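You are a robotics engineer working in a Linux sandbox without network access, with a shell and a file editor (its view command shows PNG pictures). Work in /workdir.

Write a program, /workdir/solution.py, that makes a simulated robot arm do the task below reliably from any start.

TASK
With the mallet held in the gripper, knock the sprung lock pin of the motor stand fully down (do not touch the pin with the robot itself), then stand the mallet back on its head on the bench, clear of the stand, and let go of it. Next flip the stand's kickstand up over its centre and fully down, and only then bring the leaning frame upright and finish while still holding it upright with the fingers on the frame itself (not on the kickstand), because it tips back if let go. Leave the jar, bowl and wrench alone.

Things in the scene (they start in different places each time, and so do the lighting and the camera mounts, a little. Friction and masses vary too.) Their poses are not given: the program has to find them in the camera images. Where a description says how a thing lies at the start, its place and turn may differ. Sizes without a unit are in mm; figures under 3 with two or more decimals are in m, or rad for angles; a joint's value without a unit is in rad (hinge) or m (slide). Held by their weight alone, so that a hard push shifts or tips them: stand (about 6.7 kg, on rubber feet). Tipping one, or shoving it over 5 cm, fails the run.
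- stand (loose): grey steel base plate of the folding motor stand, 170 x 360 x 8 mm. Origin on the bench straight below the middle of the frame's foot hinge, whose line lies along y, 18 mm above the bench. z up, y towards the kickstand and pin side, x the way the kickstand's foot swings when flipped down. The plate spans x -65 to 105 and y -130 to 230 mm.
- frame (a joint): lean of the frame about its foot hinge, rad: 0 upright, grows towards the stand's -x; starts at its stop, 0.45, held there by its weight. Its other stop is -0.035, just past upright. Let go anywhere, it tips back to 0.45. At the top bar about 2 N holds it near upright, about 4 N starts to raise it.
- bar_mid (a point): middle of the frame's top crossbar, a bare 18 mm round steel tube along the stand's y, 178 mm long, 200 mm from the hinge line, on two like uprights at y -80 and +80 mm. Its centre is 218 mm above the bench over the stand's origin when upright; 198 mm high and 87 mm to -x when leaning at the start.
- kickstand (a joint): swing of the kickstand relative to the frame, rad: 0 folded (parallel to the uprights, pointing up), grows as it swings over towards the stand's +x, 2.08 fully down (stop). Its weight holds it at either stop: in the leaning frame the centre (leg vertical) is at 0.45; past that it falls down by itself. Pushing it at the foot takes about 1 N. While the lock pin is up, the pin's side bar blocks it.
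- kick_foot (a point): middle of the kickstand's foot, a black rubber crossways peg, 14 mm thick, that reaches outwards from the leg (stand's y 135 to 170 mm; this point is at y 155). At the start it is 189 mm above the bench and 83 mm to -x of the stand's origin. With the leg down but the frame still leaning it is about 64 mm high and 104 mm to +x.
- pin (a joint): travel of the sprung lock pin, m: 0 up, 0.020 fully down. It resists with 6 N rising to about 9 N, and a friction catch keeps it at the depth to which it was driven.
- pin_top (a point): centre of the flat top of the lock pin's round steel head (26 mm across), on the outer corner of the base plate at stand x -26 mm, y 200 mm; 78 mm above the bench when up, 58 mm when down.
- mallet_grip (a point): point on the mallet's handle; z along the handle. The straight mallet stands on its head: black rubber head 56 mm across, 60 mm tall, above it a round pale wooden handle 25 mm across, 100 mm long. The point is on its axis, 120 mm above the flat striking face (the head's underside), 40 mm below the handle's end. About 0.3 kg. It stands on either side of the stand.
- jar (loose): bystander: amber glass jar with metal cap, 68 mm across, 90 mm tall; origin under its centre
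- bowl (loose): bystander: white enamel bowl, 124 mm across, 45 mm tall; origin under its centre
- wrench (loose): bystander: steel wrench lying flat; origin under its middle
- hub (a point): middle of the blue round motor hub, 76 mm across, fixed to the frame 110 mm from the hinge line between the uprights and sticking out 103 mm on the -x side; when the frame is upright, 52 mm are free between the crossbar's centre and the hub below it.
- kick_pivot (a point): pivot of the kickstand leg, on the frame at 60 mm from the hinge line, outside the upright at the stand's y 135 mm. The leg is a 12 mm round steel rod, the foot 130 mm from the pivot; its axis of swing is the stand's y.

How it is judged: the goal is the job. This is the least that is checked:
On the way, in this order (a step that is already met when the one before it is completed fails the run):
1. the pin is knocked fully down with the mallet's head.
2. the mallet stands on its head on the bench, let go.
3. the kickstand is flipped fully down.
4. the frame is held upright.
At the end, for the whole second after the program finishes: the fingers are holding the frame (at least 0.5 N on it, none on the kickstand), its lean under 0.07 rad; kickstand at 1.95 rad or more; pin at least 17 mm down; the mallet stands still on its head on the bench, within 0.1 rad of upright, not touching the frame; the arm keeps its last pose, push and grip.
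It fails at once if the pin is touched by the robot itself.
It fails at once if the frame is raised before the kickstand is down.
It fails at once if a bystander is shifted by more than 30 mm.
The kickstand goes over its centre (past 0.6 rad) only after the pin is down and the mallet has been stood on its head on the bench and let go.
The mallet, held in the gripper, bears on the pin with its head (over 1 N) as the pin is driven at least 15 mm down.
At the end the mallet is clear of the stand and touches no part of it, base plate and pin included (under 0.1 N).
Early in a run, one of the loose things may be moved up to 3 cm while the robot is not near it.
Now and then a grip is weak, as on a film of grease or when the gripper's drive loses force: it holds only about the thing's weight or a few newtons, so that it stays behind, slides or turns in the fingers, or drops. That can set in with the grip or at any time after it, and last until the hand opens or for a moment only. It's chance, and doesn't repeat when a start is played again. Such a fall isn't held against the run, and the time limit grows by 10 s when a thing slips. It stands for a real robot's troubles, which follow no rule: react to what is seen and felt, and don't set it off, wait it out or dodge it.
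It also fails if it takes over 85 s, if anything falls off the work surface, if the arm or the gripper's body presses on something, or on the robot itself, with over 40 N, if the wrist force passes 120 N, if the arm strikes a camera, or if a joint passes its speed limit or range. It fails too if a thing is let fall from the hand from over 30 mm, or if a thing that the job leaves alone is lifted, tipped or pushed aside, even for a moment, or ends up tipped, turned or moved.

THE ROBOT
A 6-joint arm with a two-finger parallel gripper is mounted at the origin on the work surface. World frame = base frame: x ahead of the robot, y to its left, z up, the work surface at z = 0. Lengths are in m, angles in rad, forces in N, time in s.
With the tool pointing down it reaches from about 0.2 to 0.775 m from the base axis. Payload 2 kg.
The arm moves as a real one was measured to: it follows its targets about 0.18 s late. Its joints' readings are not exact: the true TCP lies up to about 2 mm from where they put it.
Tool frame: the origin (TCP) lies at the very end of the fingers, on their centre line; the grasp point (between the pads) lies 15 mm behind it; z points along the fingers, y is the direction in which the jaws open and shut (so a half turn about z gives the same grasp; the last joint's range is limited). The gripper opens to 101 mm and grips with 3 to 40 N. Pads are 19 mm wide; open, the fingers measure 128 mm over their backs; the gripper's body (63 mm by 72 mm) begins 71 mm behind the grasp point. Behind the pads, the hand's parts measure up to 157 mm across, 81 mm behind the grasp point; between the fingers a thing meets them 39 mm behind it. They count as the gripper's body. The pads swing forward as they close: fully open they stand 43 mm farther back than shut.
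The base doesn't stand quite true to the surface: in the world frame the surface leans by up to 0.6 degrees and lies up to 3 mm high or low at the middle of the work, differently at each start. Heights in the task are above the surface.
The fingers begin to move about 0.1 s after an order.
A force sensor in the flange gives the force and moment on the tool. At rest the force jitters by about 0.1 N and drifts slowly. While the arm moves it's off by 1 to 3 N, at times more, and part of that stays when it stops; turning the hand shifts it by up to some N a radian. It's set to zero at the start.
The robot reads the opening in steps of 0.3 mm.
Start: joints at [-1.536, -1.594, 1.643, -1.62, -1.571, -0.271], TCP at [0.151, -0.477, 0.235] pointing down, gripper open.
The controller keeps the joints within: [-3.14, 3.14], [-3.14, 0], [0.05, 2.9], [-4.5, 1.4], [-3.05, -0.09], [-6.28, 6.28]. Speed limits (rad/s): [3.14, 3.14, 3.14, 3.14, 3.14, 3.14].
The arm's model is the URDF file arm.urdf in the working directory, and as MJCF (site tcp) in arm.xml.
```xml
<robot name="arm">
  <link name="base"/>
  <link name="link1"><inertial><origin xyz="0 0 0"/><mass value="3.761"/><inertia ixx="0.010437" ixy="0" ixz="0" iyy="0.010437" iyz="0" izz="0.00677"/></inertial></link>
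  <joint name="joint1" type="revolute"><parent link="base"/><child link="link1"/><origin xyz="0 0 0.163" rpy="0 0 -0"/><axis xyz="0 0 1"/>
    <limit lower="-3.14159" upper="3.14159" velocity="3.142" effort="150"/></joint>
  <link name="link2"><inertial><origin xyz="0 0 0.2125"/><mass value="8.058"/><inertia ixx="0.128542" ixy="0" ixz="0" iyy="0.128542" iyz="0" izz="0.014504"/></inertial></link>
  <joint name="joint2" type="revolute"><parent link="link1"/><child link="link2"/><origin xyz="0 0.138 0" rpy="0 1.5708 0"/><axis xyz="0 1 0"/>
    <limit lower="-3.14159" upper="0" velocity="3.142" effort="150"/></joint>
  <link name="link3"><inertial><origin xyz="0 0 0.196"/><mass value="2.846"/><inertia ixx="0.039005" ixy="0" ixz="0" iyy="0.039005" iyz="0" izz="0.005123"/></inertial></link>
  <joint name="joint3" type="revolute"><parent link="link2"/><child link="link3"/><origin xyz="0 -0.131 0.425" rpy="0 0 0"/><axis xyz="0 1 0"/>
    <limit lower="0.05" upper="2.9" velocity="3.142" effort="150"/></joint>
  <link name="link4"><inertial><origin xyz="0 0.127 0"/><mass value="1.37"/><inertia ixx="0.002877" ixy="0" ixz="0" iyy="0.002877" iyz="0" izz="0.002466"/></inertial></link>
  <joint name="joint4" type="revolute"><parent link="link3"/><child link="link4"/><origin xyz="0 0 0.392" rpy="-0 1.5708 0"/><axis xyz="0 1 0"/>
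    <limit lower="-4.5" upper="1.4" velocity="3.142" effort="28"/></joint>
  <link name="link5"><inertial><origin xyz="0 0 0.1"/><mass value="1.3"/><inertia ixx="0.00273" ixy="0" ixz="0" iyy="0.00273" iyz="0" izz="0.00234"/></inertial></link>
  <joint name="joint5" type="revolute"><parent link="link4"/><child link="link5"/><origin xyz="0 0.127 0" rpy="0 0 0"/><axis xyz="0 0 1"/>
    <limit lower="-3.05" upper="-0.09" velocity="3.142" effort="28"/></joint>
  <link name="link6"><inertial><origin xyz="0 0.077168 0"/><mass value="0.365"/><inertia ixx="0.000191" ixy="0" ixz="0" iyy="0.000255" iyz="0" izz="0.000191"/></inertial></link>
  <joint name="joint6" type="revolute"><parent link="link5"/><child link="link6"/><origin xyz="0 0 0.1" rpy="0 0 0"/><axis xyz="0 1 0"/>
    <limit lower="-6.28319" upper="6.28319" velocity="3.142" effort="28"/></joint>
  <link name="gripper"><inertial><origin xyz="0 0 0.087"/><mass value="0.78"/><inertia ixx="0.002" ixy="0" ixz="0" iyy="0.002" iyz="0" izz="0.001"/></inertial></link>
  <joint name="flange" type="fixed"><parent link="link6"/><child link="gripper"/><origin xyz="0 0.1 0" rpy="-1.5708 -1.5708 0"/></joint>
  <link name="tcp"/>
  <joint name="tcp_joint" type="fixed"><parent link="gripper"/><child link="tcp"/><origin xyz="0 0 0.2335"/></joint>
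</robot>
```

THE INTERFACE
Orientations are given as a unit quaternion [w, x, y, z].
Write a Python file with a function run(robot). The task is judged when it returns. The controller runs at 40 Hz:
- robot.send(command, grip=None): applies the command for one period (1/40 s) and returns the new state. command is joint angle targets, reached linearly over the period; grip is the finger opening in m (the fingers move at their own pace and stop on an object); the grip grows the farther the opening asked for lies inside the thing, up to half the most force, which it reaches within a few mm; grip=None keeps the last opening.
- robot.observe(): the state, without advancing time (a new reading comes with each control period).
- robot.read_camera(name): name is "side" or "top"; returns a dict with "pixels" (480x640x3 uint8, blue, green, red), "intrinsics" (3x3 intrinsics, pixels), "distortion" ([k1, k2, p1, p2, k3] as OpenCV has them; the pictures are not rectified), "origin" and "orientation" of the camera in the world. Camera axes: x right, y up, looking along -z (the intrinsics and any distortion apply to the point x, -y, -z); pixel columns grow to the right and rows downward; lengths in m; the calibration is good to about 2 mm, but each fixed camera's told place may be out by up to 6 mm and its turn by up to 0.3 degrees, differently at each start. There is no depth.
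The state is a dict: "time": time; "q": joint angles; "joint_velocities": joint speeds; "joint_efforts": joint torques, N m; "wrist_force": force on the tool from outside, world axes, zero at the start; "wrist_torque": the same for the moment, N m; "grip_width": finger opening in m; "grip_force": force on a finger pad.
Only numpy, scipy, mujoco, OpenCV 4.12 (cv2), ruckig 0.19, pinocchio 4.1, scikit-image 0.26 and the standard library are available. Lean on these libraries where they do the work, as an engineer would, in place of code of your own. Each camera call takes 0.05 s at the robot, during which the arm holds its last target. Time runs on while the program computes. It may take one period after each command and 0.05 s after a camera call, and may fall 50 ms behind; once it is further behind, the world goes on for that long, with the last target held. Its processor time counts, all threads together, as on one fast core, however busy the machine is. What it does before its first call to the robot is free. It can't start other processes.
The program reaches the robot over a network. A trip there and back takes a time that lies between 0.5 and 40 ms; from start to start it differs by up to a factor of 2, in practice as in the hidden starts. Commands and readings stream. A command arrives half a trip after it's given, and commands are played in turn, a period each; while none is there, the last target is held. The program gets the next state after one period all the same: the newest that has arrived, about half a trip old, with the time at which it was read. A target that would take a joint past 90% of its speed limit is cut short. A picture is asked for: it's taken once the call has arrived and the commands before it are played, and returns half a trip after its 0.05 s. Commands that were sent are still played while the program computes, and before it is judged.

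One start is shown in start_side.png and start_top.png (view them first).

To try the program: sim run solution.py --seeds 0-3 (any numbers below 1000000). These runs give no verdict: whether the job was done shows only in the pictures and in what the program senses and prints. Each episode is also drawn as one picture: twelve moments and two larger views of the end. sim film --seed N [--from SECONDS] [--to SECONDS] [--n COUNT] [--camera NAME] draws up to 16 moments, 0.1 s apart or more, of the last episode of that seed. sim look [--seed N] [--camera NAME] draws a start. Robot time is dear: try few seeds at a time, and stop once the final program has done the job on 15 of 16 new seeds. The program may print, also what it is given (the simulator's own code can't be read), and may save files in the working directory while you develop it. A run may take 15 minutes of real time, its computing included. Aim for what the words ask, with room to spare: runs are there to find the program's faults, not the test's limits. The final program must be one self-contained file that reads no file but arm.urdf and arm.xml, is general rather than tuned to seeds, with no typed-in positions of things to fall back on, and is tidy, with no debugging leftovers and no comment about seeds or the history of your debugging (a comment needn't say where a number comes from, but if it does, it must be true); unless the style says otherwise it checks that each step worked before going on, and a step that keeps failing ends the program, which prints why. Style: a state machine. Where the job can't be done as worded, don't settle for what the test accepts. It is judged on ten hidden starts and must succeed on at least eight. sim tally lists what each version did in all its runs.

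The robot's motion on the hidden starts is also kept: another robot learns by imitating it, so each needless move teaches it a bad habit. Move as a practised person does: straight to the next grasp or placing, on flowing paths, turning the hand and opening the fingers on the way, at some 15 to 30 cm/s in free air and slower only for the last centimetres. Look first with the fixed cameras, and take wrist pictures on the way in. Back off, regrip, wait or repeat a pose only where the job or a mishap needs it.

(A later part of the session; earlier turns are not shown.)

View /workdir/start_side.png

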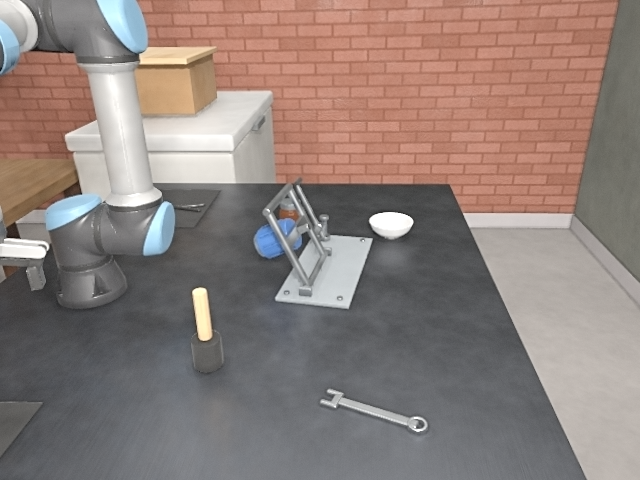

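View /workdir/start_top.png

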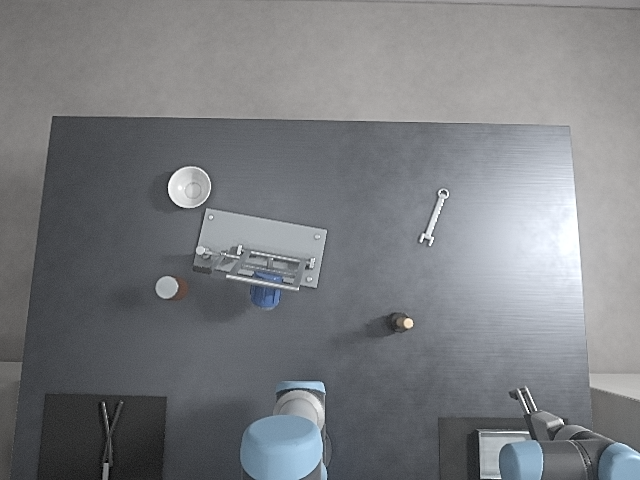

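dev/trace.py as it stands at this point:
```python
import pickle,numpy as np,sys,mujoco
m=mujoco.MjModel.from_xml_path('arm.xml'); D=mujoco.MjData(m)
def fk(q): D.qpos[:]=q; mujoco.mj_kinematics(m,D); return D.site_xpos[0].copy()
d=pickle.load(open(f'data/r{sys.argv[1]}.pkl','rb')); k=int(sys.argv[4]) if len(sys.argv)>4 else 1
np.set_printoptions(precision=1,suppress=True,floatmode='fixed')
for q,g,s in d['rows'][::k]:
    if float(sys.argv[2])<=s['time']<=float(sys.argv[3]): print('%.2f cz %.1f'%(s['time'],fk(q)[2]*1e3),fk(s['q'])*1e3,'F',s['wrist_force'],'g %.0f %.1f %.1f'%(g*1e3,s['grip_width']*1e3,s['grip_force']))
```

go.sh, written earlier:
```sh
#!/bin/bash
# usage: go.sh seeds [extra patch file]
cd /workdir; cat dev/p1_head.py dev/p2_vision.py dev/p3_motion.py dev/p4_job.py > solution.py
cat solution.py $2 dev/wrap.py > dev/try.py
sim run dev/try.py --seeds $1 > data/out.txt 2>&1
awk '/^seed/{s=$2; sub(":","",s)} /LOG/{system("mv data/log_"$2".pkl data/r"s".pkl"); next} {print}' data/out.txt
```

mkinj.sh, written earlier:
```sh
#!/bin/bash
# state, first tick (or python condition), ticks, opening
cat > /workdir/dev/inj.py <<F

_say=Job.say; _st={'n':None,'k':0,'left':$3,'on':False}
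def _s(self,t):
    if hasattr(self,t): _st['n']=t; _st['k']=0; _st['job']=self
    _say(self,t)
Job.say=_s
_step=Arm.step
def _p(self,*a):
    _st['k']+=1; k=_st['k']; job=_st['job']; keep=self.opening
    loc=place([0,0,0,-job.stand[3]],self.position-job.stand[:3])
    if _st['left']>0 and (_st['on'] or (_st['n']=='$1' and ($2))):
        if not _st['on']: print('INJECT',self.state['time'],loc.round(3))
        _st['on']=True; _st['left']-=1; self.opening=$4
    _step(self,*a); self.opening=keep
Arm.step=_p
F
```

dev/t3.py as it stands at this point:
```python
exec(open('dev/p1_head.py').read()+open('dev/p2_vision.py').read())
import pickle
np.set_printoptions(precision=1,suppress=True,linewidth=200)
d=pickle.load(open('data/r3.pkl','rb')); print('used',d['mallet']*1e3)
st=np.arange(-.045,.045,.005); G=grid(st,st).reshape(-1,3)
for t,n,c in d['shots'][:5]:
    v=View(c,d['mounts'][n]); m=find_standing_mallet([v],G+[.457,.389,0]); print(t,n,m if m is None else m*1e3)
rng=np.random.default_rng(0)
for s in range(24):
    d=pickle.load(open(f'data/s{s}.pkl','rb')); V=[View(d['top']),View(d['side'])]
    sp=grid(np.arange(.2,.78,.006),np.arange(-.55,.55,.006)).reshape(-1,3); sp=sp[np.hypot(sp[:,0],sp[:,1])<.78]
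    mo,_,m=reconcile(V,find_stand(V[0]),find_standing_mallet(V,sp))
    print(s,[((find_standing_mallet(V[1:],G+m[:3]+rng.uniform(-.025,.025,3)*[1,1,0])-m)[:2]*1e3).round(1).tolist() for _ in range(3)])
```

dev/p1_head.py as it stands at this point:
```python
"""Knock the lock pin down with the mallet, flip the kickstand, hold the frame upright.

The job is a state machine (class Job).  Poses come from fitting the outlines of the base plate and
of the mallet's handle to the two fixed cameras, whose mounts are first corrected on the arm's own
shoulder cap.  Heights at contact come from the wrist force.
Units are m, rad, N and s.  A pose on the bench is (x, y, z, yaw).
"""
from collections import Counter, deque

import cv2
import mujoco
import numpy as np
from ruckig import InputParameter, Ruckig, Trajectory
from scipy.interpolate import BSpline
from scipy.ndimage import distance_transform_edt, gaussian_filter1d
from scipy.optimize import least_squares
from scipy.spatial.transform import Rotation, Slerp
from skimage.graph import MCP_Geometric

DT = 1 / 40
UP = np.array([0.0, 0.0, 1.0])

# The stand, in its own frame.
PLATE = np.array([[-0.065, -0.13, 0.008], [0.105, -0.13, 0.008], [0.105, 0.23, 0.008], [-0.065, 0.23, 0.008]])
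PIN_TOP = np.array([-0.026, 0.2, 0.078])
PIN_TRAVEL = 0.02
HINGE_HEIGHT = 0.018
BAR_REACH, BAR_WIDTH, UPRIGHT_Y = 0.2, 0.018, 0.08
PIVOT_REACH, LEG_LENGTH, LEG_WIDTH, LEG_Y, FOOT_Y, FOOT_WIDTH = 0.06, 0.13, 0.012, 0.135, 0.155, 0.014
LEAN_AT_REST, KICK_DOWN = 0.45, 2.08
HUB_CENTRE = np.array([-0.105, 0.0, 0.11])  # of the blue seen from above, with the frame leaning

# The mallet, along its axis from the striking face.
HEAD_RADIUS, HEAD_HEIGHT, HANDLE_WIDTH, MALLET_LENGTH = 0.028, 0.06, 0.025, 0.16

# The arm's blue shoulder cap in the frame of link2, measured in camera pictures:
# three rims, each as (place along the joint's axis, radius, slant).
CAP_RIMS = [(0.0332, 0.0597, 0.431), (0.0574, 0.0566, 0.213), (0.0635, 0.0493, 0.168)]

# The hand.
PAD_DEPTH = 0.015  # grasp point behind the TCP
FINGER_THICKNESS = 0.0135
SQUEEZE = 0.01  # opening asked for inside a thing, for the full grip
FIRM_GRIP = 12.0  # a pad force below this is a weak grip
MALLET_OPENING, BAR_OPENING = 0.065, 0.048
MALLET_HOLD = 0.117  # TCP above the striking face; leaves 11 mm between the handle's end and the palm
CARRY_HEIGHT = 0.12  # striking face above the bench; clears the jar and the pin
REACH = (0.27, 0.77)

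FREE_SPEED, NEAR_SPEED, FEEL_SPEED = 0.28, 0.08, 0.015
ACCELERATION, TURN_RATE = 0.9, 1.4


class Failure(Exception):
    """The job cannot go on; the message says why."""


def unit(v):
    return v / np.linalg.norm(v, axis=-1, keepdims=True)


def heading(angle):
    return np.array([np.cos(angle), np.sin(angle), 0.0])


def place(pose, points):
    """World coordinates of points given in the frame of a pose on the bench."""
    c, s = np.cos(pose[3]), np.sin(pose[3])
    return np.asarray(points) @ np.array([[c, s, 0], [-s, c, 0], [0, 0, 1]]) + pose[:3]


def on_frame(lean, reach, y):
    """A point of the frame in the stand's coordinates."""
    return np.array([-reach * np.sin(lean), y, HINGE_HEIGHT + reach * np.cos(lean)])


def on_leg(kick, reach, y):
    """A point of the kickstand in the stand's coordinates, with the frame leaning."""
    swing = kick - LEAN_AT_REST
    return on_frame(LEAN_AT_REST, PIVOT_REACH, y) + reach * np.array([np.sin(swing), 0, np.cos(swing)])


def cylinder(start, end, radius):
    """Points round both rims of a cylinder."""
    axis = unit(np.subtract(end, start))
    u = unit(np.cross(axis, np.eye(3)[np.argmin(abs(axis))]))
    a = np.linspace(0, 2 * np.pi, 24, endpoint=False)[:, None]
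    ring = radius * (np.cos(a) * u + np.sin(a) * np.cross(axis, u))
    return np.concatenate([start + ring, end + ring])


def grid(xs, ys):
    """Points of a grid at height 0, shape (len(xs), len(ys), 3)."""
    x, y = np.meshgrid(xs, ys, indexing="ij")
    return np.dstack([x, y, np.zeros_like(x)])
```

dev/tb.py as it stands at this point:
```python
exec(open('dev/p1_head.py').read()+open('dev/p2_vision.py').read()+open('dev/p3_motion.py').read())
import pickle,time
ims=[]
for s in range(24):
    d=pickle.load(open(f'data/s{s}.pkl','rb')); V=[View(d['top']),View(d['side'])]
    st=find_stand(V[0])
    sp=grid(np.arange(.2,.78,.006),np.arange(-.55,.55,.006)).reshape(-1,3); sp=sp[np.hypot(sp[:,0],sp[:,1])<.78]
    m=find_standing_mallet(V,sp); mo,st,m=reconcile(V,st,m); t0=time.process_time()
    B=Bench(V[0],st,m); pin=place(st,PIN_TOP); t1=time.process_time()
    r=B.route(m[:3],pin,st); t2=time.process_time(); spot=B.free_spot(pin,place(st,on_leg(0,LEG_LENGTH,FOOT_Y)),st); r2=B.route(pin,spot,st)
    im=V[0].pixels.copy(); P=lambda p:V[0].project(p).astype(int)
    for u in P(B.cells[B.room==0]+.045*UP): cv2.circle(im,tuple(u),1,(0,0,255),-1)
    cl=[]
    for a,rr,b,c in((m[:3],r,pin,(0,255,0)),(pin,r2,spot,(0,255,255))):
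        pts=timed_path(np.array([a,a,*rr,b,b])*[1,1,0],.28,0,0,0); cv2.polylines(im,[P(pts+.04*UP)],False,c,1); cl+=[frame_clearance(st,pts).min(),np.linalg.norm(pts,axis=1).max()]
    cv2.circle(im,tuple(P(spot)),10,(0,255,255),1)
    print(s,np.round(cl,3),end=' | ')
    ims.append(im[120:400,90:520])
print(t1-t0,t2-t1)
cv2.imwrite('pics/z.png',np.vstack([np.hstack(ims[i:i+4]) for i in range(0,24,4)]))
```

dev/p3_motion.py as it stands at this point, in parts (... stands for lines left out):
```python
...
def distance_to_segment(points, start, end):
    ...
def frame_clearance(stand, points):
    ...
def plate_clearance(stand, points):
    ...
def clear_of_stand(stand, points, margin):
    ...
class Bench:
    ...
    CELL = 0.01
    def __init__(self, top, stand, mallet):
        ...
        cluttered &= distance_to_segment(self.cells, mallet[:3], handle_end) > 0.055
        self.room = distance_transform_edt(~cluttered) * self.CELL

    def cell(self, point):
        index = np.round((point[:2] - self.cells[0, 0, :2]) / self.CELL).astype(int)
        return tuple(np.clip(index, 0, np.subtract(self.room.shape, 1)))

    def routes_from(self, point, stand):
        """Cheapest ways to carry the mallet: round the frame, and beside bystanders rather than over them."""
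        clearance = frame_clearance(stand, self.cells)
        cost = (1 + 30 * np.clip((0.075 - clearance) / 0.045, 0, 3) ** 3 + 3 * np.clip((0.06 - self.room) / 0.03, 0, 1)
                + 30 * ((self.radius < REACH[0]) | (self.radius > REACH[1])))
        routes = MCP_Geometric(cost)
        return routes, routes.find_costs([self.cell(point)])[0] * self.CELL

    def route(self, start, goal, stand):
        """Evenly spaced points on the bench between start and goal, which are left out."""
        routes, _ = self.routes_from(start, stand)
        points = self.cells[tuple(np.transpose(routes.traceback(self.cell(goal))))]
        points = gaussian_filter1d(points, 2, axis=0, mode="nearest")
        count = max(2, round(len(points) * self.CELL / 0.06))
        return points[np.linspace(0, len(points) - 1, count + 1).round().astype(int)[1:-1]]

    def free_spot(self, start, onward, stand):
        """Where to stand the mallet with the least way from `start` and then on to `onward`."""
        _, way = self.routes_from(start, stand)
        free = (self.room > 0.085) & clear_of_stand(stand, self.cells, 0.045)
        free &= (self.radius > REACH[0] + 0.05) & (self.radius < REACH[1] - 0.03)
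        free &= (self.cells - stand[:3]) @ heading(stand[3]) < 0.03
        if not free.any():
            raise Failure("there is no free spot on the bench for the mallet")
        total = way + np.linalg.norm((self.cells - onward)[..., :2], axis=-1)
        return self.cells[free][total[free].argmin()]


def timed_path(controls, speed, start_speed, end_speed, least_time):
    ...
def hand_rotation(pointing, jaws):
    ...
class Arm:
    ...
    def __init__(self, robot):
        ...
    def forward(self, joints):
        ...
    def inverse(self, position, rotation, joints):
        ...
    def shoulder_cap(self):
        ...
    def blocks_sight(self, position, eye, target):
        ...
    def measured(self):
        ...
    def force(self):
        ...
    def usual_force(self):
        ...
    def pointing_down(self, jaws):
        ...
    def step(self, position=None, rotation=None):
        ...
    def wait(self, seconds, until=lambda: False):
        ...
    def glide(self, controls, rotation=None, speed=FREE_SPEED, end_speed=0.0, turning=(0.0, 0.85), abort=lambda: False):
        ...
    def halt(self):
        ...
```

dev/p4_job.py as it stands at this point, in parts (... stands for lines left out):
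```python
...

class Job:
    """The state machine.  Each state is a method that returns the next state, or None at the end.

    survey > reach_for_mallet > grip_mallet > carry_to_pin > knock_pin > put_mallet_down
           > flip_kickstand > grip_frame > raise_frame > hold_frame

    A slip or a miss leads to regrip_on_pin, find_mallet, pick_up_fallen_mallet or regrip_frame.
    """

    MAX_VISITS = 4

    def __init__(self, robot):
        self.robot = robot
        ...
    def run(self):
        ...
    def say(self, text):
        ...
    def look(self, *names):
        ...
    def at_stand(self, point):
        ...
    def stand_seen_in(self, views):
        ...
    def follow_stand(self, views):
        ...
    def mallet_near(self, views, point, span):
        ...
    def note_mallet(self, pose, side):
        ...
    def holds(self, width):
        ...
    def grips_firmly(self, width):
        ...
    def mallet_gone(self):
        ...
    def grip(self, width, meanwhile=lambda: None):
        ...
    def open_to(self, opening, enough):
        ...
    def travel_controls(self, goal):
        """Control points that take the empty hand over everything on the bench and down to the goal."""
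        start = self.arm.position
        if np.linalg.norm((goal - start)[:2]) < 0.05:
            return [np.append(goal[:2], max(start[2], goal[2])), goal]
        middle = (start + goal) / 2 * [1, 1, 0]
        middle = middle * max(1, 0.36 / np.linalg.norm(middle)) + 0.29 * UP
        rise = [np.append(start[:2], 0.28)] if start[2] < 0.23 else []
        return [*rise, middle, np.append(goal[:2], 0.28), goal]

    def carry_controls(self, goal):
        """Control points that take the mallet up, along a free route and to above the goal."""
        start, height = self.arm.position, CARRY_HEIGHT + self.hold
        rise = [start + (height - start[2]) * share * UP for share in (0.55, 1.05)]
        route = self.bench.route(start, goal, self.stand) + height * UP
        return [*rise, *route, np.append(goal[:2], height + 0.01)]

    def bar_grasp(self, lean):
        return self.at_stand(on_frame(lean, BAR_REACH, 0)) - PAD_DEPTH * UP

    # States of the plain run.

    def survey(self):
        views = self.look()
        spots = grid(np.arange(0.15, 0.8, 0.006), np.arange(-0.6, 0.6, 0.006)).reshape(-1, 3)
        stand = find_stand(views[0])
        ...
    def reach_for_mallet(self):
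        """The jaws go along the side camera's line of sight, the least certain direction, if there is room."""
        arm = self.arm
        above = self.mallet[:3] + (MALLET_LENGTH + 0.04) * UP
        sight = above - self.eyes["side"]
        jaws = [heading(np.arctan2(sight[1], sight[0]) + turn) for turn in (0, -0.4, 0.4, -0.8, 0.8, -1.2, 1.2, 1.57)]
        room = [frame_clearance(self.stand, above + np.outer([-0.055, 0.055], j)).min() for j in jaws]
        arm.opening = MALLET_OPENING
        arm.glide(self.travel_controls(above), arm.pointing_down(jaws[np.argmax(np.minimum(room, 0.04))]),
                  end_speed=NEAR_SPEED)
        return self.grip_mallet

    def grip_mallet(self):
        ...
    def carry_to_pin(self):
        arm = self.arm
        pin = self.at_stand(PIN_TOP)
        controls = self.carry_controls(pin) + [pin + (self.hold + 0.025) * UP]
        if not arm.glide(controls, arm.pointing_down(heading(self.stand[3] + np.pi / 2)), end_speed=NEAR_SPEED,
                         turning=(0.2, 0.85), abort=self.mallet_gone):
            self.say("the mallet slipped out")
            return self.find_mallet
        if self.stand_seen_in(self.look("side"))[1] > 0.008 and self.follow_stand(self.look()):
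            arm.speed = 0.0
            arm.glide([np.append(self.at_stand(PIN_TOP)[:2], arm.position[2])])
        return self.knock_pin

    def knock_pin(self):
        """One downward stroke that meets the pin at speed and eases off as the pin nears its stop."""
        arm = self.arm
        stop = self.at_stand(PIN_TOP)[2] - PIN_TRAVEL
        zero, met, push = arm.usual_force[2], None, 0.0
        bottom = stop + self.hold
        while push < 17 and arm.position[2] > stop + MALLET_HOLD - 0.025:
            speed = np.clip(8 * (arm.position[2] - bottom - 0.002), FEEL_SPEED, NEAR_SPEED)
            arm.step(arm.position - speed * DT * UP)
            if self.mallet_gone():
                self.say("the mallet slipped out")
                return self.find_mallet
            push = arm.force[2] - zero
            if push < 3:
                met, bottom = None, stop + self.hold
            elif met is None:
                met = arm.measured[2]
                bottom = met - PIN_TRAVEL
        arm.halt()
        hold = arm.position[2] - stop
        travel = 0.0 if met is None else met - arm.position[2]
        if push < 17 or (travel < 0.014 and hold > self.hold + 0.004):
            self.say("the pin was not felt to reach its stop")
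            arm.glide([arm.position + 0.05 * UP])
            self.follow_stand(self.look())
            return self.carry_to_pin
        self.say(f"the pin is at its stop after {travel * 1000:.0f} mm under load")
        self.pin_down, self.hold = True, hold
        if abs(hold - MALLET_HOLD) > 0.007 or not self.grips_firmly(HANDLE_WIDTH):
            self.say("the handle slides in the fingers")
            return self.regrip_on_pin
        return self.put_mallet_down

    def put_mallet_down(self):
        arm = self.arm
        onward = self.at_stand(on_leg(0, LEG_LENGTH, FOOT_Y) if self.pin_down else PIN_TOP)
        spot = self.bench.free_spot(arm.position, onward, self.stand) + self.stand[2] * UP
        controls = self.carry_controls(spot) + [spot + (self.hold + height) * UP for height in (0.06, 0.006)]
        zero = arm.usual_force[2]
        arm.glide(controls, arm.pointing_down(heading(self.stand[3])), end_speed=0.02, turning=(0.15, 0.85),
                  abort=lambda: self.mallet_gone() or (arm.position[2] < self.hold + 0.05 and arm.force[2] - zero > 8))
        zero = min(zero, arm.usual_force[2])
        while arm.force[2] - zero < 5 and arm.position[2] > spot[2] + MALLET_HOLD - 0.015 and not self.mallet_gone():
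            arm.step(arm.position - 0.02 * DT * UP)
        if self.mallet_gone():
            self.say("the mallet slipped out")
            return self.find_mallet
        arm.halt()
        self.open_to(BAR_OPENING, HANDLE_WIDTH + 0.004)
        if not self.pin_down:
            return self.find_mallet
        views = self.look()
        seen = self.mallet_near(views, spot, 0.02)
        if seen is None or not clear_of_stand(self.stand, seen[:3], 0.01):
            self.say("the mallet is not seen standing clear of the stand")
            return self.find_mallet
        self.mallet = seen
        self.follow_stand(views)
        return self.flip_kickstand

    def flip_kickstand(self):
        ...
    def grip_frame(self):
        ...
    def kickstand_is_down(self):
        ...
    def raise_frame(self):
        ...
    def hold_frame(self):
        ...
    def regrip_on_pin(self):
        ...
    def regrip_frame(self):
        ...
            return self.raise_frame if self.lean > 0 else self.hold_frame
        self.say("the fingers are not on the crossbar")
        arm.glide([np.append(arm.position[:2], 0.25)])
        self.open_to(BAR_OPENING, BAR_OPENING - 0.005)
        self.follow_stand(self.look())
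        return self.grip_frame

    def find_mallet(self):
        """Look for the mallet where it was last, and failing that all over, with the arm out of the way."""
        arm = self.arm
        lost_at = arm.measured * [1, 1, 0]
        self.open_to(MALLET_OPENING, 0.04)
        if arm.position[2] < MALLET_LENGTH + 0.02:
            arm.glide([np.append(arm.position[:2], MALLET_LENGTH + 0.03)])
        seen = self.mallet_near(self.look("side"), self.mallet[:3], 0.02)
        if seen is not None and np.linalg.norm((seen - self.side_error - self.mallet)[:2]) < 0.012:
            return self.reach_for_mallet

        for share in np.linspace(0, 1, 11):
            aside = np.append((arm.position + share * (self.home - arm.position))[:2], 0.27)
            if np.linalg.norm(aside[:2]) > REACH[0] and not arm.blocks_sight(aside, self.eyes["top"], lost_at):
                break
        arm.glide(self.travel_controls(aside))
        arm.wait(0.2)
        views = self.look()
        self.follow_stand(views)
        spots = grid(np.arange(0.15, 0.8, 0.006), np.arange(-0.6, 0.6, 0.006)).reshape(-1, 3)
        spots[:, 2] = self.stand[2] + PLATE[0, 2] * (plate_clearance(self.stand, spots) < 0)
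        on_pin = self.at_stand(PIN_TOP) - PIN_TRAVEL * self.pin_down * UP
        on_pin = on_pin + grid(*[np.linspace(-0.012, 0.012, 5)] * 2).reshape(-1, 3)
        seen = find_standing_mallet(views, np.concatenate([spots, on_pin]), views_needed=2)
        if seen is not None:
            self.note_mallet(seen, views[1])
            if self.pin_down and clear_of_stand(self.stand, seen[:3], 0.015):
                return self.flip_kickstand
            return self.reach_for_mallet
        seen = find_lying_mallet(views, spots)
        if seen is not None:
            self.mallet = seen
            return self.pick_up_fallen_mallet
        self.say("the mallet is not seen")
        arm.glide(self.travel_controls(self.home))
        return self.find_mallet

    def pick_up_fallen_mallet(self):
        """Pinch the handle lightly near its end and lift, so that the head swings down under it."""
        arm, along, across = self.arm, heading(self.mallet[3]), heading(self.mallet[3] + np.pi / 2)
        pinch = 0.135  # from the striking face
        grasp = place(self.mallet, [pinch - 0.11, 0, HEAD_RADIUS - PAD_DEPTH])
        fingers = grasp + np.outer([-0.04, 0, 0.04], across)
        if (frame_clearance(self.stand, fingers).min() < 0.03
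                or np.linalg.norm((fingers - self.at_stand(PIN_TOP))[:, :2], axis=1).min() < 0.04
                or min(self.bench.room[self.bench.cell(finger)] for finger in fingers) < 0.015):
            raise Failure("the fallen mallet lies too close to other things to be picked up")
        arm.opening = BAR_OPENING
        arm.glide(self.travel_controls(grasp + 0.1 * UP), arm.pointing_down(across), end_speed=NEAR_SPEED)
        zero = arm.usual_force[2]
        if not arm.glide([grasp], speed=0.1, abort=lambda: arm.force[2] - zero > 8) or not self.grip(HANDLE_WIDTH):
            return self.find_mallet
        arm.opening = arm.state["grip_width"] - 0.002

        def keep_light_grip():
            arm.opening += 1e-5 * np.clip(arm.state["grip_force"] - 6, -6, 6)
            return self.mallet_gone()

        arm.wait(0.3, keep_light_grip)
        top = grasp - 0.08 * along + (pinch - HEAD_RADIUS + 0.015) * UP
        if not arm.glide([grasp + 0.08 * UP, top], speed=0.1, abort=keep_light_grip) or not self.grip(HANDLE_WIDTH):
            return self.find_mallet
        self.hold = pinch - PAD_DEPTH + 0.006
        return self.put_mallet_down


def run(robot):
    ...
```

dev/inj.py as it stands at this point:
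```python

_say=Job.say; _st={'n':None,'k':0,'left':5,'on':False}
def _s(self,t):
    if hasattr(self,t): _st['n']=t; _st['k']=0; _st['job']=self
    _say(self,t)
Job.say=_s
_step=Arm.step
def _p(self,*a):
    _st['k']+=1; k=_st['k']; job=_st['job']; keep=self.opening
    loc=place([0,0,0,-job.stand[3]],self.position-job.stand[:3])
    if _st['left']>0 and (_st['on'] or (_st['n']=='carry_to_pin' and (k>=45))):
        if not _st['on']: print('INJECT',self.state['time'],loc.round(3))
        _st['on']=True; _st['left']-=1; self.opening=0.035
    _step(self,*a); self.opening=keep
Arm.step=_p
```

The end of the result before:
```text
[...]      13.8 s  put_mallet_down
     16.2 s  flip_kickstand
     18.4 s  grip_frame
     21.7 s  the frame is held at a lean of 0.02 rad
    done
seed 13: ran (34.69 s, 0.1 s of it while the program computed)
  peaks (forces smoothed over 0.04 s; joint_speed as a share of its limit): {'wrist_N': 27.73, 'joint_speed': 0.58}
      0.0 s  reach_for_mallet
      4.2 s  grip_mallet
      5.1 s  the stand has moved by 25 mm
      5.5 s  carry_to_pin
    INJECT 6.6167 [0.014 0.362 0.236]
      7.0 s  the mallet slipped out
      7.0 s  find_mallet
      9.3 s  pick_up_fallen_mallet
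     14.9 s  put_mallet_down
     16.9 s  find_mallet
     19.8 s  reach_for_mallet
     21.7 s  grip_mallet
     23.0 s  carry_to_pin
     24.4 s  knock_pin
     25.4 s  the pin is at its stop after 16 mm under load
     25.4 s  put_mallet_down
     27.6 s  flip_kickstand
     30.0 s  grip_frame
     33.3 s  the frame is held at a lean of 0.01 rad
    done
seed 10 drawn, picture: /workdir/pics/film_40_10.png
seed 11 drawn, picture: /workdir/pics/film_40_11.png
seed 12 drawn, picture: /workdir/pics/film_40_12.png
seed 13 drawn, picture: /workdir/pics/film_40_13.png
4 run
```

```bash
cd /workdir; sim film --seed 13 --from 6.4 --to 19 --n 16; sim film --seed 10 --from 6 --to 17 --n 16; python dev/trace.py 13 11.5 17 6; python dev/trace.py 13 24.3 25.5 2
```

```text
picture: /workdir/pics/part_0_13.png
picture: /workdir/pics/part_1_10.png
11.58 cz 81.5 [630.7 138.9  99.2] F [ 7.9 -1.3  0.4] g 48 47.9 0.0
11.73 cz 66.8 [630.7 138.9  84.5] F [ 7.7 -0.9 -0.0] g 48 47.9 0.0
11.88 cz 52.1 [630.7 138.9  69.8] F [ 8.1 -2.3  0.0] g 48 47.9 0.0
12.03 cz 37.4 [630.7 138.9  55.1] F [ 8.4 -1.6 -0.9] g 48 47.9 0.0
12.18 cz 23.5 [630.7 138.9  40.4] F [ 8.3 -1.5  1.4] g 48 47.9 0.0
12.33 cz 19.7 [630.5 138.9  27.1] F [ 7.4 -1.5  0.0] g 48 47.9 0.0
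12.48 cz 19.7 [630.5 138.9  21.3] F [ 7.6 -1.2  0.2] g 15 43.9 0.0
12.63 cz 19.7 [630.5 138.9  20.0] F [ 7.6 -1.8  0.1] g 15 25.0 0.3
12.78 cz 19.7 [630.7 138.8  19.9] F [ 7.9 -2.3  1.2] g 22 23.5 18.5
12.93 cz 19.7 [630.7 138.8  19.8] F [ 7.8 -2.4  1.4] g 22 23.5 18.5
13.08 cz 22.0 [630.7 138.8  19.8] F [ 7.7 -2.4  1.1] g 22 23.5 18.5
13.23 cz 35.1 [630.4 139.1  22.4] F [ 8.3 -0.3 -2.7] g 23 23.5 18.3
13.38 cz 49.7 [630.0 140.5  32.5] F [ 7.5  5.2 -6.3] g 23 23.5 17.5
13.53 cz 64.0 [630.2 141.9  46.5] F [ 7.9 -1.4 -3.1] g 24 23.8 14.0
13.68 cz 77.6 [630.0 145.5  60.7] F [ 7.7 -0.8 -1.9] g 24 24.1 10.6
13.83 cz 90.5 [629.6 150.9  74.5] F [ 8.1 -1.8 -2.6] g 24 24.1 7.6
13.98 cz 102.3 [629.1 157.9  87.4] F [ 7.4 -1.0 -2.0] g 24 24.4 6.1
14.13 cz 113.1 [628.5 166.4  99.5] F [ 7.3 -1.5 -2.7] g 24 24.4 5.8
14.28 cz 122.8 [627.7 176.2 110.5] F [ 7.7 -1.1 -3.3] g 24 24.4 5.7
14.43 cz 131.4 [626.9 187.1 120.4] F [ 8.0 -1.2 -2.8] g 24 24.4 5.7
14.58 cz 138.9 [626.0 198.9 129.2] F [ 8.1 -1.5 -3.7] g 24 24.4 5.9
14.73 cz 141.7 [625.1 210.7 136.6] F [ 7.1 -1.3 -2.6] g 24 24.4 6.4
14.88 cz 141.7 [624.6 216.8 140.2] F [ 7.1 -2.0 -4.3] g 15 23.5 18.9
15.03 cz 145.7 [624.4 218.3 141.2] F [ 7.1 -1.8 -4.0] g 15 23.5 18.4
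15.18 cz 167.2 [624.2 218.6 145.7] F [ 7.4 -1.6 -5.3] g 15 23.5 18.3
15.33 cz 205.4 [624.3 218.7 164.5] F [ 7.7 -1.7 -4.3] g 15 23.5 18.4
15.48 cz 236.2 [623.9 219.7 197.9] F [ 8.2 -0.6 -3.7] g 15 23.5 18.4
15.63 cz 247.4 [618.5 224.8 227.9] F [ 8.3 -3.2 -4.0] g 15 23.5 18.4
15.78 cz 249.4 [602.5 239.6 242.7] F [ 9.8 -2.7 -3.1] g 15 23.5 18.4
15.93 cz 241.2 [578.3 262.8 247.3] F [ 6.5 -1.5 -4.0] g 15 23.5 18.2
16.08 cz 210.6 [561.5 279.2 240.5] F [ 7.1 -1.6 -1.9] g 15 23.5 18.3
16.23 cz 170.1 [553.9 286.9 214.5] F [ 6.9 -2.7 -3.4] g 15 23.5 18.4
16.38 cz 142.3 [551.2 289.4 178.0] F [ 7.3 -1.2 -3.3] g 15 23.5 18.4
16.53 cz 133.2 [550.1 289.8 149.4] F [ 6.8 -1.0 -4.7] g 15 23.5 18.4
16.68 cz 137.7 [550.6 290.0 137.4] F [ 6.7 -3.7 28.9] g 15 23.5 21.4
16.83 cz 137.7 [550.5 290.0 137.0] F [ 7.3 -1.3 -0.6] g 48 27.6 0.0
16.98 cz 137.9 [550.0 289.9 137.4] F [ 8.2 -2.0  0.5] g 65 46.5 0.0
24.30 cz 226.7 [517.5 197.4 238.1] F [ 6.2  3.0 -3.0] g 15 24.1 18.2
24.35 cz 222.7 [516.2 190.2 235.4] F [ 6.6  3.2 -3.5] g 15 24.1 18.2
24.47 cz 218.7 [514.3 180.6 227.4] F [ 5.4  2.8 -4.0] g 15 24.1 18.2
24.52 cz 214.7 [513.9 178.8 224.5] F [ 5.6  2.6 -3.8] g 15 24.1 18.2
24.57 cz 210.7 [513.7 177.7 222.0] F [ 6.1  3.0 -3.0] g 15 24.1 18.2
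24.62 cz 206.7 [513.6 177.0 219.2] F [ 5.5  2.9 -4.5] g 15 24.1 18.2
24.67 cz 202.7 [513.6 176.7 215.8] F [ 6.1  3.1 -3.7] g 15 24.1 18.2
24.72 cz 198.7 [513.5 176.5 212.2] F [ 5.6  2.4 -3.8] g 15 24.1 18.2
24.77 cz 194.7 [513.5 176.3 208.5] F [ 5.0  3.2 -3.7] g 15 24.1 18.2
24.82 cz 190.7 [513.4 176.3 204.6] F [ 5.1  2.7 -3.2] g 15 24.1 18.2
24.87 cz 186.7 [513.4 176.2 200.7] F [ 5.1  3.0 -2.9] g 15 24.1 18.2
24.92 cz 183.4 [513.4 176.2 196.7] F [ 6.1  4.0 -3.1] g 15 24.1 18.2
24.97 cz 181.4 [513.4 176.2 192.8] F [ 5.7  4.5 -3.3] g 15 24.1 18.2
25.02 cz 179.1 [513.6 176.2 189.4] F [5.0 3.2 3.5] g 15 24.1 18.7
25.07 cz 176.9 [513.7 176.2 186.5] F [5.1 3.4 3.2] g 15 24.1 18.8
25.12 cz 175.5 [513.7 176.2 183.8] F [5.4 3.3 3.7] g 15 24.1 18.8
25.17 cz 174.6 [513.7 176.2 181.3] F [5.0 2.7 4.5] g 15 24.1 18.8
25.22 cz 173.8 [513.7 176.2 179.2] F [4.6 2.8 4.3] g 15 24.1 18.8
25.27 cz 173.1 [513.7 176.2 177.5] F [5.1 3.0 4.6] g 15 24.1 18.8
25.32 cz 172.3 [513.7 176.2 176.2] F [5.1 3.2 4.8] g 15 24.1 18.9
25.37 cz 171.6 [513.9 176.2 175.4] F [ 3.7  2.9 16.5] g 15 24.1 19.8
25.42 cz 175.4 [514.4 176.2 175.2] F [ 3.7  2.4 23.5] g 15 24.1 20.3
25.47 cz 175.9 [514.5 176.2 175.3] F [ 3.9  2.5 18.6] g 15 24.1 20.2
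```

View /workdir/pics/part_0_13.png

View /workdir/pics/part_1_10.png

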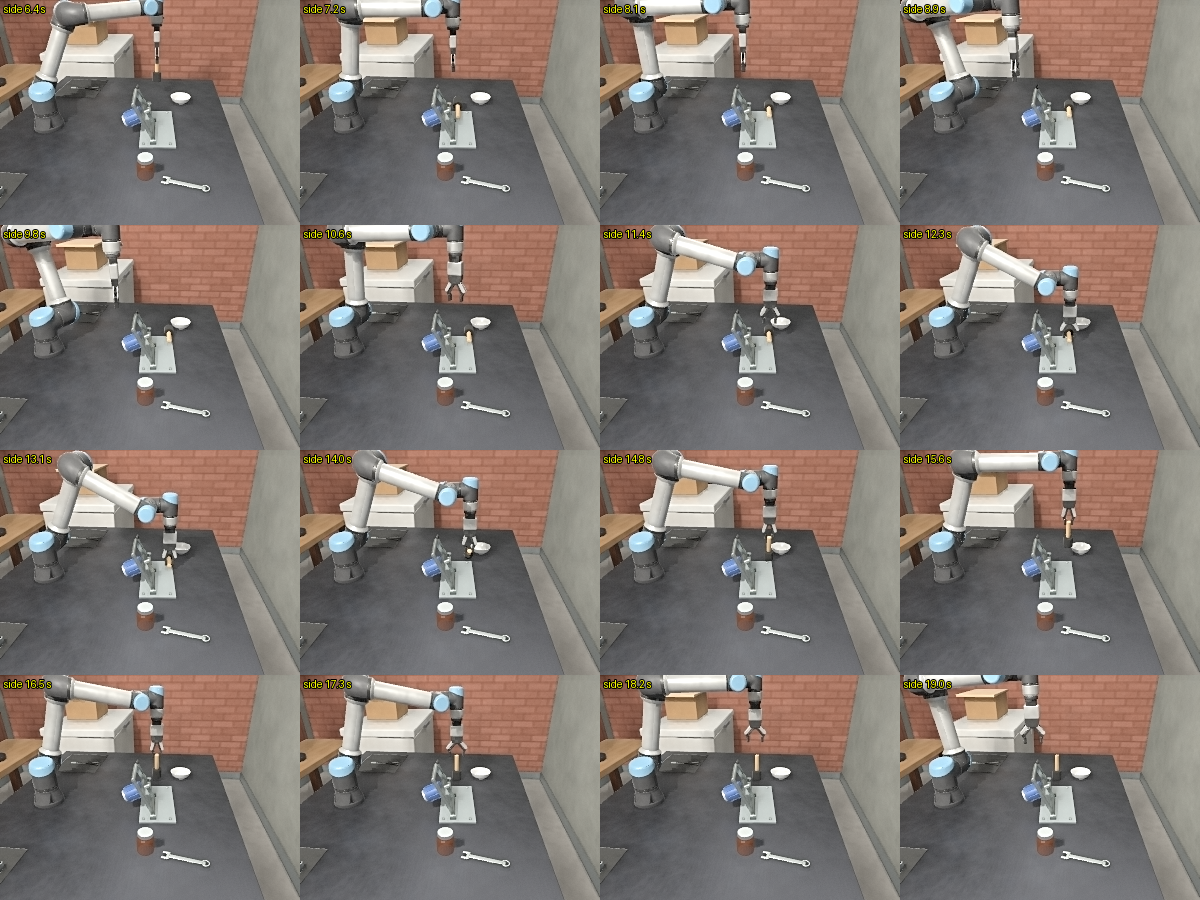

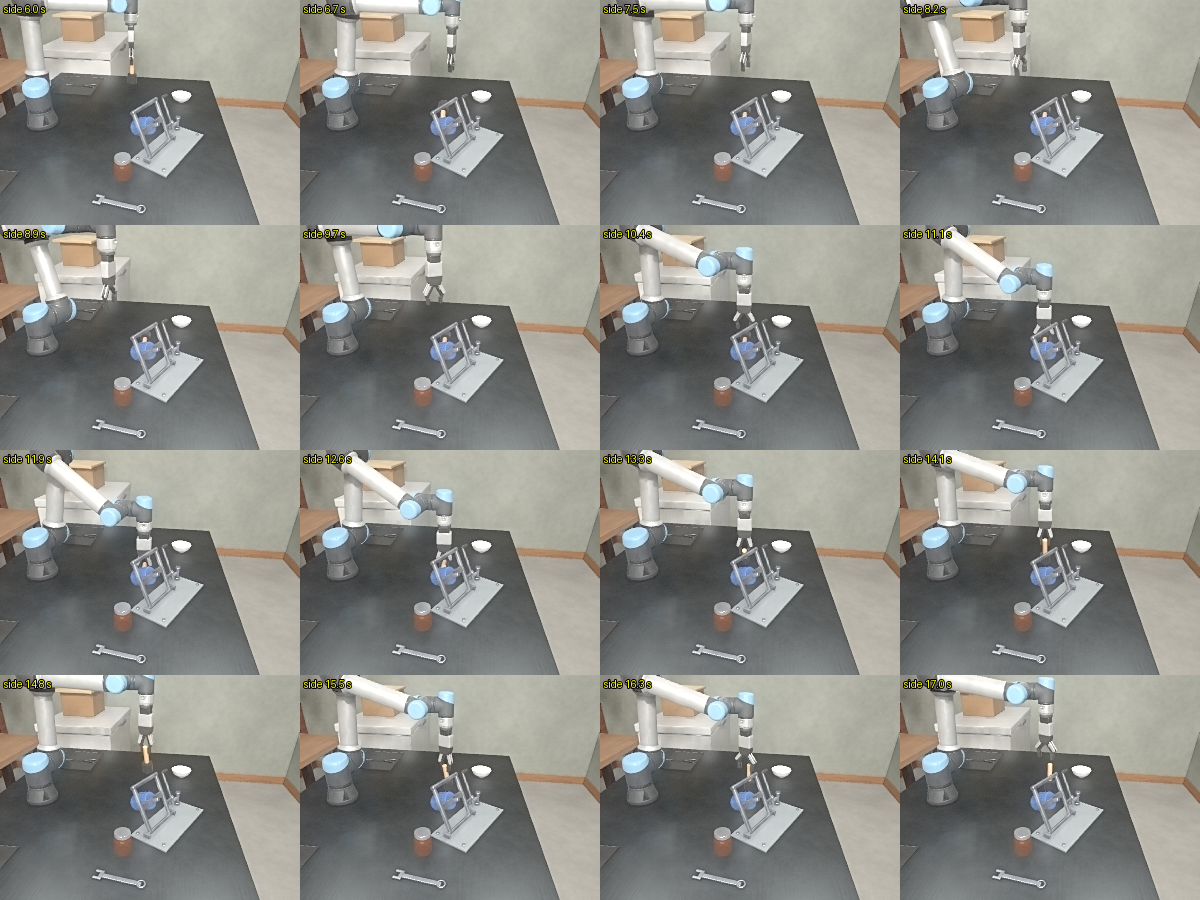

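```bash
cd /workdir; python - <<'E'
p='dev/p1_head.py'; s=open(p).read()
s=s.replace("CARRY_HEIGHT = 0.12  # striking face above the bench; clears the jar and the pin\n","""OVER_BYSTANDERS, OVER_PLATE = 0.12, 0.085  # heights at which the striking face is carried
SAFE_ROOM = 0.085  # from the mallet's axis to a bystander, which may have been moved since it was seen
""")
open(p,'w').write(s)
p='dev/p3_motion.py'; s=open(p).read()
s=s.replace("self.room > 0.085","self.room > SAFE_ROOM").replace("import distance_transform_edt, gaussian_filter1d","import distance_transform_edt, gaussian_filter1d")
s=s.replace('''    def routes_from(''','''    def room_at(self, points):
        return np.array([self.room[self.cell(point)] for point in points])

    def routes_from(''')
s=s.replace('''"""Evenly spaced points on the bench between start and goal, which are left out."""''','''"""Evenly spaced points on the bench from start to goal."""''')
s=s.replace('''        return points[np.linspace(0, len(points) - 1, count + 1).round().astype(int)[1:-1]]
''','''        between = points[np.linspace(0, len(points) - 1, count + 1).round().astype(int)[1:-1]]
        return np.vstack([start, between, goal]) * [1, 1, 0]
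''')
open(p,'w').write(s)
p='dev/p4_job.py'; s=open(p).read()
a=s.index("    def carry_controls("); b=s.index("    def bar_grasp(")
s=s[:a]+'''    def carry_controls(self, goal):
        """Control points that take the mallet up, along a free route and to above the goal."""
        start = self.arm.position
        route = self.bench.route(start, goal, self.stand)
        heights = np.linspace(max(start[2] - self.hold + 0.03, 0.07), max(goal[2] + 0.045, 0.06), len(route))
        near_bystander = np.convolve(self.bench.room_at(route) <= SAFE_ROOM, [1, 1, 1], "same") > 0
        near_plate = plate_clearance(self.stand, route) < 0.04
        route[:, 2] = self.hold + np.max([heights, OVER_BYSTANDERS * near_bystander, OVER_PLATE * near_plate], axis=0)
        return [start + 0.55 * (route[0] - start), *route]

'''+s[b:]
s=s.replace('''[spot + (self.hold + height) * UP for height in (0.06, 0.006)]''','''[spot + (self.hold + height) * UP for height in (0.035, 0.006)]''')
s=s.replace("(arm.position[2] < self.hold + 0.05 and arm.force[2] - zero > 8))","(arm.measured[2] < self.hold + 0.045 and arm.force[2] - zero > 8))")
s=s.replace('''            self.say("the mallet slipped out")
            return self.find_mallet
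        if self.stand_seen_in''','''            self.say("the mallet slipped out")
            return self.check_mallet
        if self.stand_seen_in''')
s=s.replace('''            self.say("the mallet slipped out")
            return self.find_mallet
        arm.halt()
        self.open_to(BAR_OPENING, HANDLE_WIDTH + 0.004)
        if not self.pin_down:
            return self.find_mallet
''','''            self.say("the mallet slipped out")
            return self.find_mallet
        arm.halt()
        self.open_to(BAR_OPENING, HANDLE_WIDTH + 0.004)
        if not self.pin_down:
            self.mallet, self.side_error = np.append(spot, 0), np.zeros(4)
            return self.check_mallet
''')
a=s.index("    def find_mallet("); b=s.index("        for share in np.linspace(0, 1, 11)")
s=s[:a]+'''    def clear_the_handle(self):
        self.open_to(MALLET_OPENING, 0.04)
        if self.arm.position[2] < MALLET_LENGTH + 0.02:
            self.arm.glide([np.append(self.arm.position[:2], MALLET_LENGTH + 0.04)])

    def check_mallet(self):
        """Take the mallet again at once if it stands under the hand."""
        self.clear_the_handle()
        if np.linalg.norm((self.arm.position - self.mallet[:3])[:2]) < 0.05:
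            if self.mallet_near(self.look("side"), self.mallet[:3], 0.035) is not None:
                return self.reach_for_mallet
        return self.find_mallet

    def find_mallet(self):
        """Move the arm out of the top camera's way and search for the mallet, standing or lying."""
        arm = self.arm
        lost_at = arm.measured * [1, 1, 0]
        self.clear_the_handle()
'''+s[b:]
s=s.replace("leads to regrip_on_pin, find_mallet, pick_up_fallen_mallet or regrip_frame.","leads to regrip_on_pin, check_mallet, find_mallet, pick_up_fallen_mallet or\n    regrip_frame.")
s=s.replace("or min(self.bench.room[self.bench.cell(finger)] for finger in fingers) < 0.015)","or self.bench.room_at(fingers).min() < 0.015)")
s=s.replace('''arm.opening = arm.state["grip_width"] - 0.002''','''arm.opening = arm.state["grip_width"]''').replace("pinch = 0.135 ","pinch = 0.13 ").replace("self.hold = pinch - PAD_DEPTH + 0.006","self.hold = pinch - PAD_DEPTH + 0.02  # allows for some slide and a tilted head")
s=s.replace('''        if np.linalg.norm((goal - start)[:2]) < 0.05:
            return [np.append(goal[:2], max(start[2], goal[2])), goal]
''','''        if np.linalg.norm((goal - start)[:2]) < 0.05:
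            return [np.append(goal[:2], max(start[2], goal[2])), goal]
''')
s=s.replace('''        arm.glide(self.travel_controls(above), arm.pointing_down(jaws[np.argmax(np.minimum(room, 0.04))]),
                  end_speed=NEAR_SPEED)
''','''        from_afar = np.linalg.norm(above - arm.position) > 0.05
        arm.glide(self.travel_controls(above), arm.pointing_down(jaws[np.argmax(np.minimum(room, 0.04))]),
                  end_speed=NEAR_SPEED * from_afar)
''')
open(p,'w').write(s)
s=open('dev/mkinj.sh').read()
s=s.replace("    if _st['left']>0 and","    if _st['on'] and keep>0.028: _st['left']=0\n    if _st['left']>0 and")
open('dev/mkinj.sh','w').write(s)
E
F='printed|survey|drawn'
dev/mkinj.sh knock_pin "k>=1" 200 0.0246; dev/go.sh 14-15 dev/inj.py | grep -vE "$F"
dev/mkinj.sh raise_frame "k>=8" 200 0.0178; dev/go.sh 16 dev/inj.py | grep -vE "$F"
dev/mkinj.sh put_mallet_down "k>=25" 5 0.035; dev/go.sh 17-18 dev/inj.py | grep -vE "$F"; python dev/an.py 14 15 16 17 18
```

View /workdir/pics/z.png

```text
seed 14: ran (22.82 s, 0.07 s of it while the program computed)
  peaks (forces smoothed over 0.04 s; joint_speed as a share of its limit): {'wrist_N': 15.26, 'joint_speed': 0.28}
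      0.0 s  reach_for_mallet
      3.8 s  grip_mallet
      4.6 s  the stand has moved by 15 mm
      5.0 s  carry_to_pin
      6.4 s  knock_pin
    INJECT 6.4333 [-0.026  0.2    0.22 ]
      9.0 s  the pin was not felt to reach its stop
      9.7 s  carry_to_pin
     10.3 s  knock_pin
     12.9 s  the pin was not felt to reach its stop
     13.5 s  carry_to_pin
     14.2 s  knock_pin
     16.8 s  the pin was not felt to reach its stop
     17.4 s  carry_to_pin
     18.1 s  knock_pin
     20.6 s  the pin was not felt to reach its stop
    gave up: carry_to_pin did not work in 4 tries
seed 15: ran (19.02 s, 0.07 s of it while the program computed)
  peaks (forces smoothed over 0.04 s; joint_speed as a share of its limit): {'wrist_N': 18.74, 'joint_speed': 0.71}
      0.0 s  reach_for_mallet
      3.6 s  grip_mallet
      3.6 s  the mallet has moved by 27 mm
      4.9 s  carry_to_pin
      6.4 s  knock_pin
    INJECT 6.3917 [-0.026  0.2    0.22 ]
      8.9 s  the pin is at its stop after 38 mm under load
      8.9 s  the handle slides in the fingers
      8.9 s  regrip_on_pin
      9.8 s  put_mallet_down
     12.1 s  flip_kickstand
     14.3 s  grip_frame
     16.4 s  raise_frame
     17.3 s  hold_frame
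     17.6 s  the frame is held at a lean of 0.01 rad
    done
2 run
seed 16: ran (21.6 s, 0.08 s of it while the program computed)
  peaks (forces smoothed over 0.04 s; joint_speed as a share of its limit): {'wrist_N': 20.29, 'joint_speed': 0.69}
      0.0 s  reach_for_mallet
      3.8 s  grip_mallet
      3.8 s  the mallet has moved by 31 mm
      5.1 s  carry_to_pin
      5.7 s  the mallet slipped out
      5.7 s  check_mallet
      6.0 s  reach_for_mallet
      6.6 s  grip_mallet
      8.0 s  carry_to_pin
     10.4 s  knock_pin
     11.6 s  the pin is at its stop after 18 mm under load
     11.6 s  put_mallet_down
     13.9 s  flip_kickstand
     16.1 s  grip_frame
     18.2 s  raise_frame
    INJECT 18.3583 [-0.079  0.     0.187]
     19.1 s  hold_frame
     19.4 s  regrip_frame
     19.4 s  the grip on the frame is weak
     19.9 s  hold_frame
     20.2 s  the frame is held at a lean of -0.01 rad
    done
1 run
seed 17: ran (16.47 s, 0.07 s of it while the program computed)
  peaks (forces smoothed over 0.04 s; joint_speed as a share of its limit): {'wrist_N': 48.84, 'joint_speed': 0.73}
      0.0 s  reach_for_mallet
      1.6 s  grip_mallet
      2.9 s  carry_to_pin
      6.2 s  the stand has moved by 23 mm
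      6.8 s  knock_pin
      7.9 s  the pin is at its stop after 20 mm under load
      7.9 s  put_mallet_down
    INJECT 8.5 [-0.043  0.219  0.209]
      9.6 s  flip_kickstand
     11.8 s  grip_frame
     13.8 s  raise_frame
     14.8 s  hold_frame
     15.1 s  the frame is held at a lean of 0.00 rad
    done
seed 18: ran (25.97 s, 0.07 s of it while the program computed)
  peaks (forces smoothed over 0.04 s; joint_speed as a share of its limit): {'wrist_N': 18.21, 'joint_speed': 0.63}
      0.0 s  reach_for_mallet
      3.6 s  grip_mallet
      4.4 s  the stand has moved by 16 mm
      4.8 s  carry_to_pin
      6.3 s  knock_pin
      7.4 s  the pin is at its stop after 18 mm under load
      7.4 s  put_mallet_down
    INJECT 8.0083 [-0.045  0.221  0.235]
      8.4 s  the mallet slipped out
      8.4 s  find_mallet
     10.7 s  pick_up_fallen_mallet
     16.6 s  put_mallet_down
     18.6 s  flip_kickstand
     21.2 s  grip_frame
     23.3 s  raise_frame
     24.3 s  hold_frame
     24.6 s  the frame is held at a lean of 0.02 rad
    done
2 run
14 yaw -11 release off None leg(down,folded) before/after [(0.26, 0.84), (0.29, 0.85)] lean 0.46 endF [ 0.1  0.3 -3.4] grip 14.5 mallet clear 127
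15 yaw -28 release off [-0.7 -6.8] leg(down,folded) before/after [(0.3, 1.0), (1.0, 0.09)] lean 0.01 endF [-2.5 -0.7  3.1] grip 17.1 mallet clear 59
16 yaw -30 release off [-0.3 -3.2] leg(down,folded) before/after [(0.67, 0.26), (0.55, 0.42)] lean -0.01 endF [-4.7  2.1  3.5] grip 18.2 mallet clear 49
17 yaw 16 release off [10.2 10. ] leg(down,folded) before/after [(0.33, 0.32), (0.77, 0.32)] lean -0.01 endF [-3.  -0.1  2.9] grip 17.5 mallet clear 40
18 yaw 15 release off [-1.2 -8.9] leg(down,folded) before/after [(0.39, 0.54), (0.77, 0.57)] lean 0.01 endF [-3.2 -1.4  3.2] grip 17.0 mallet clear 115
```

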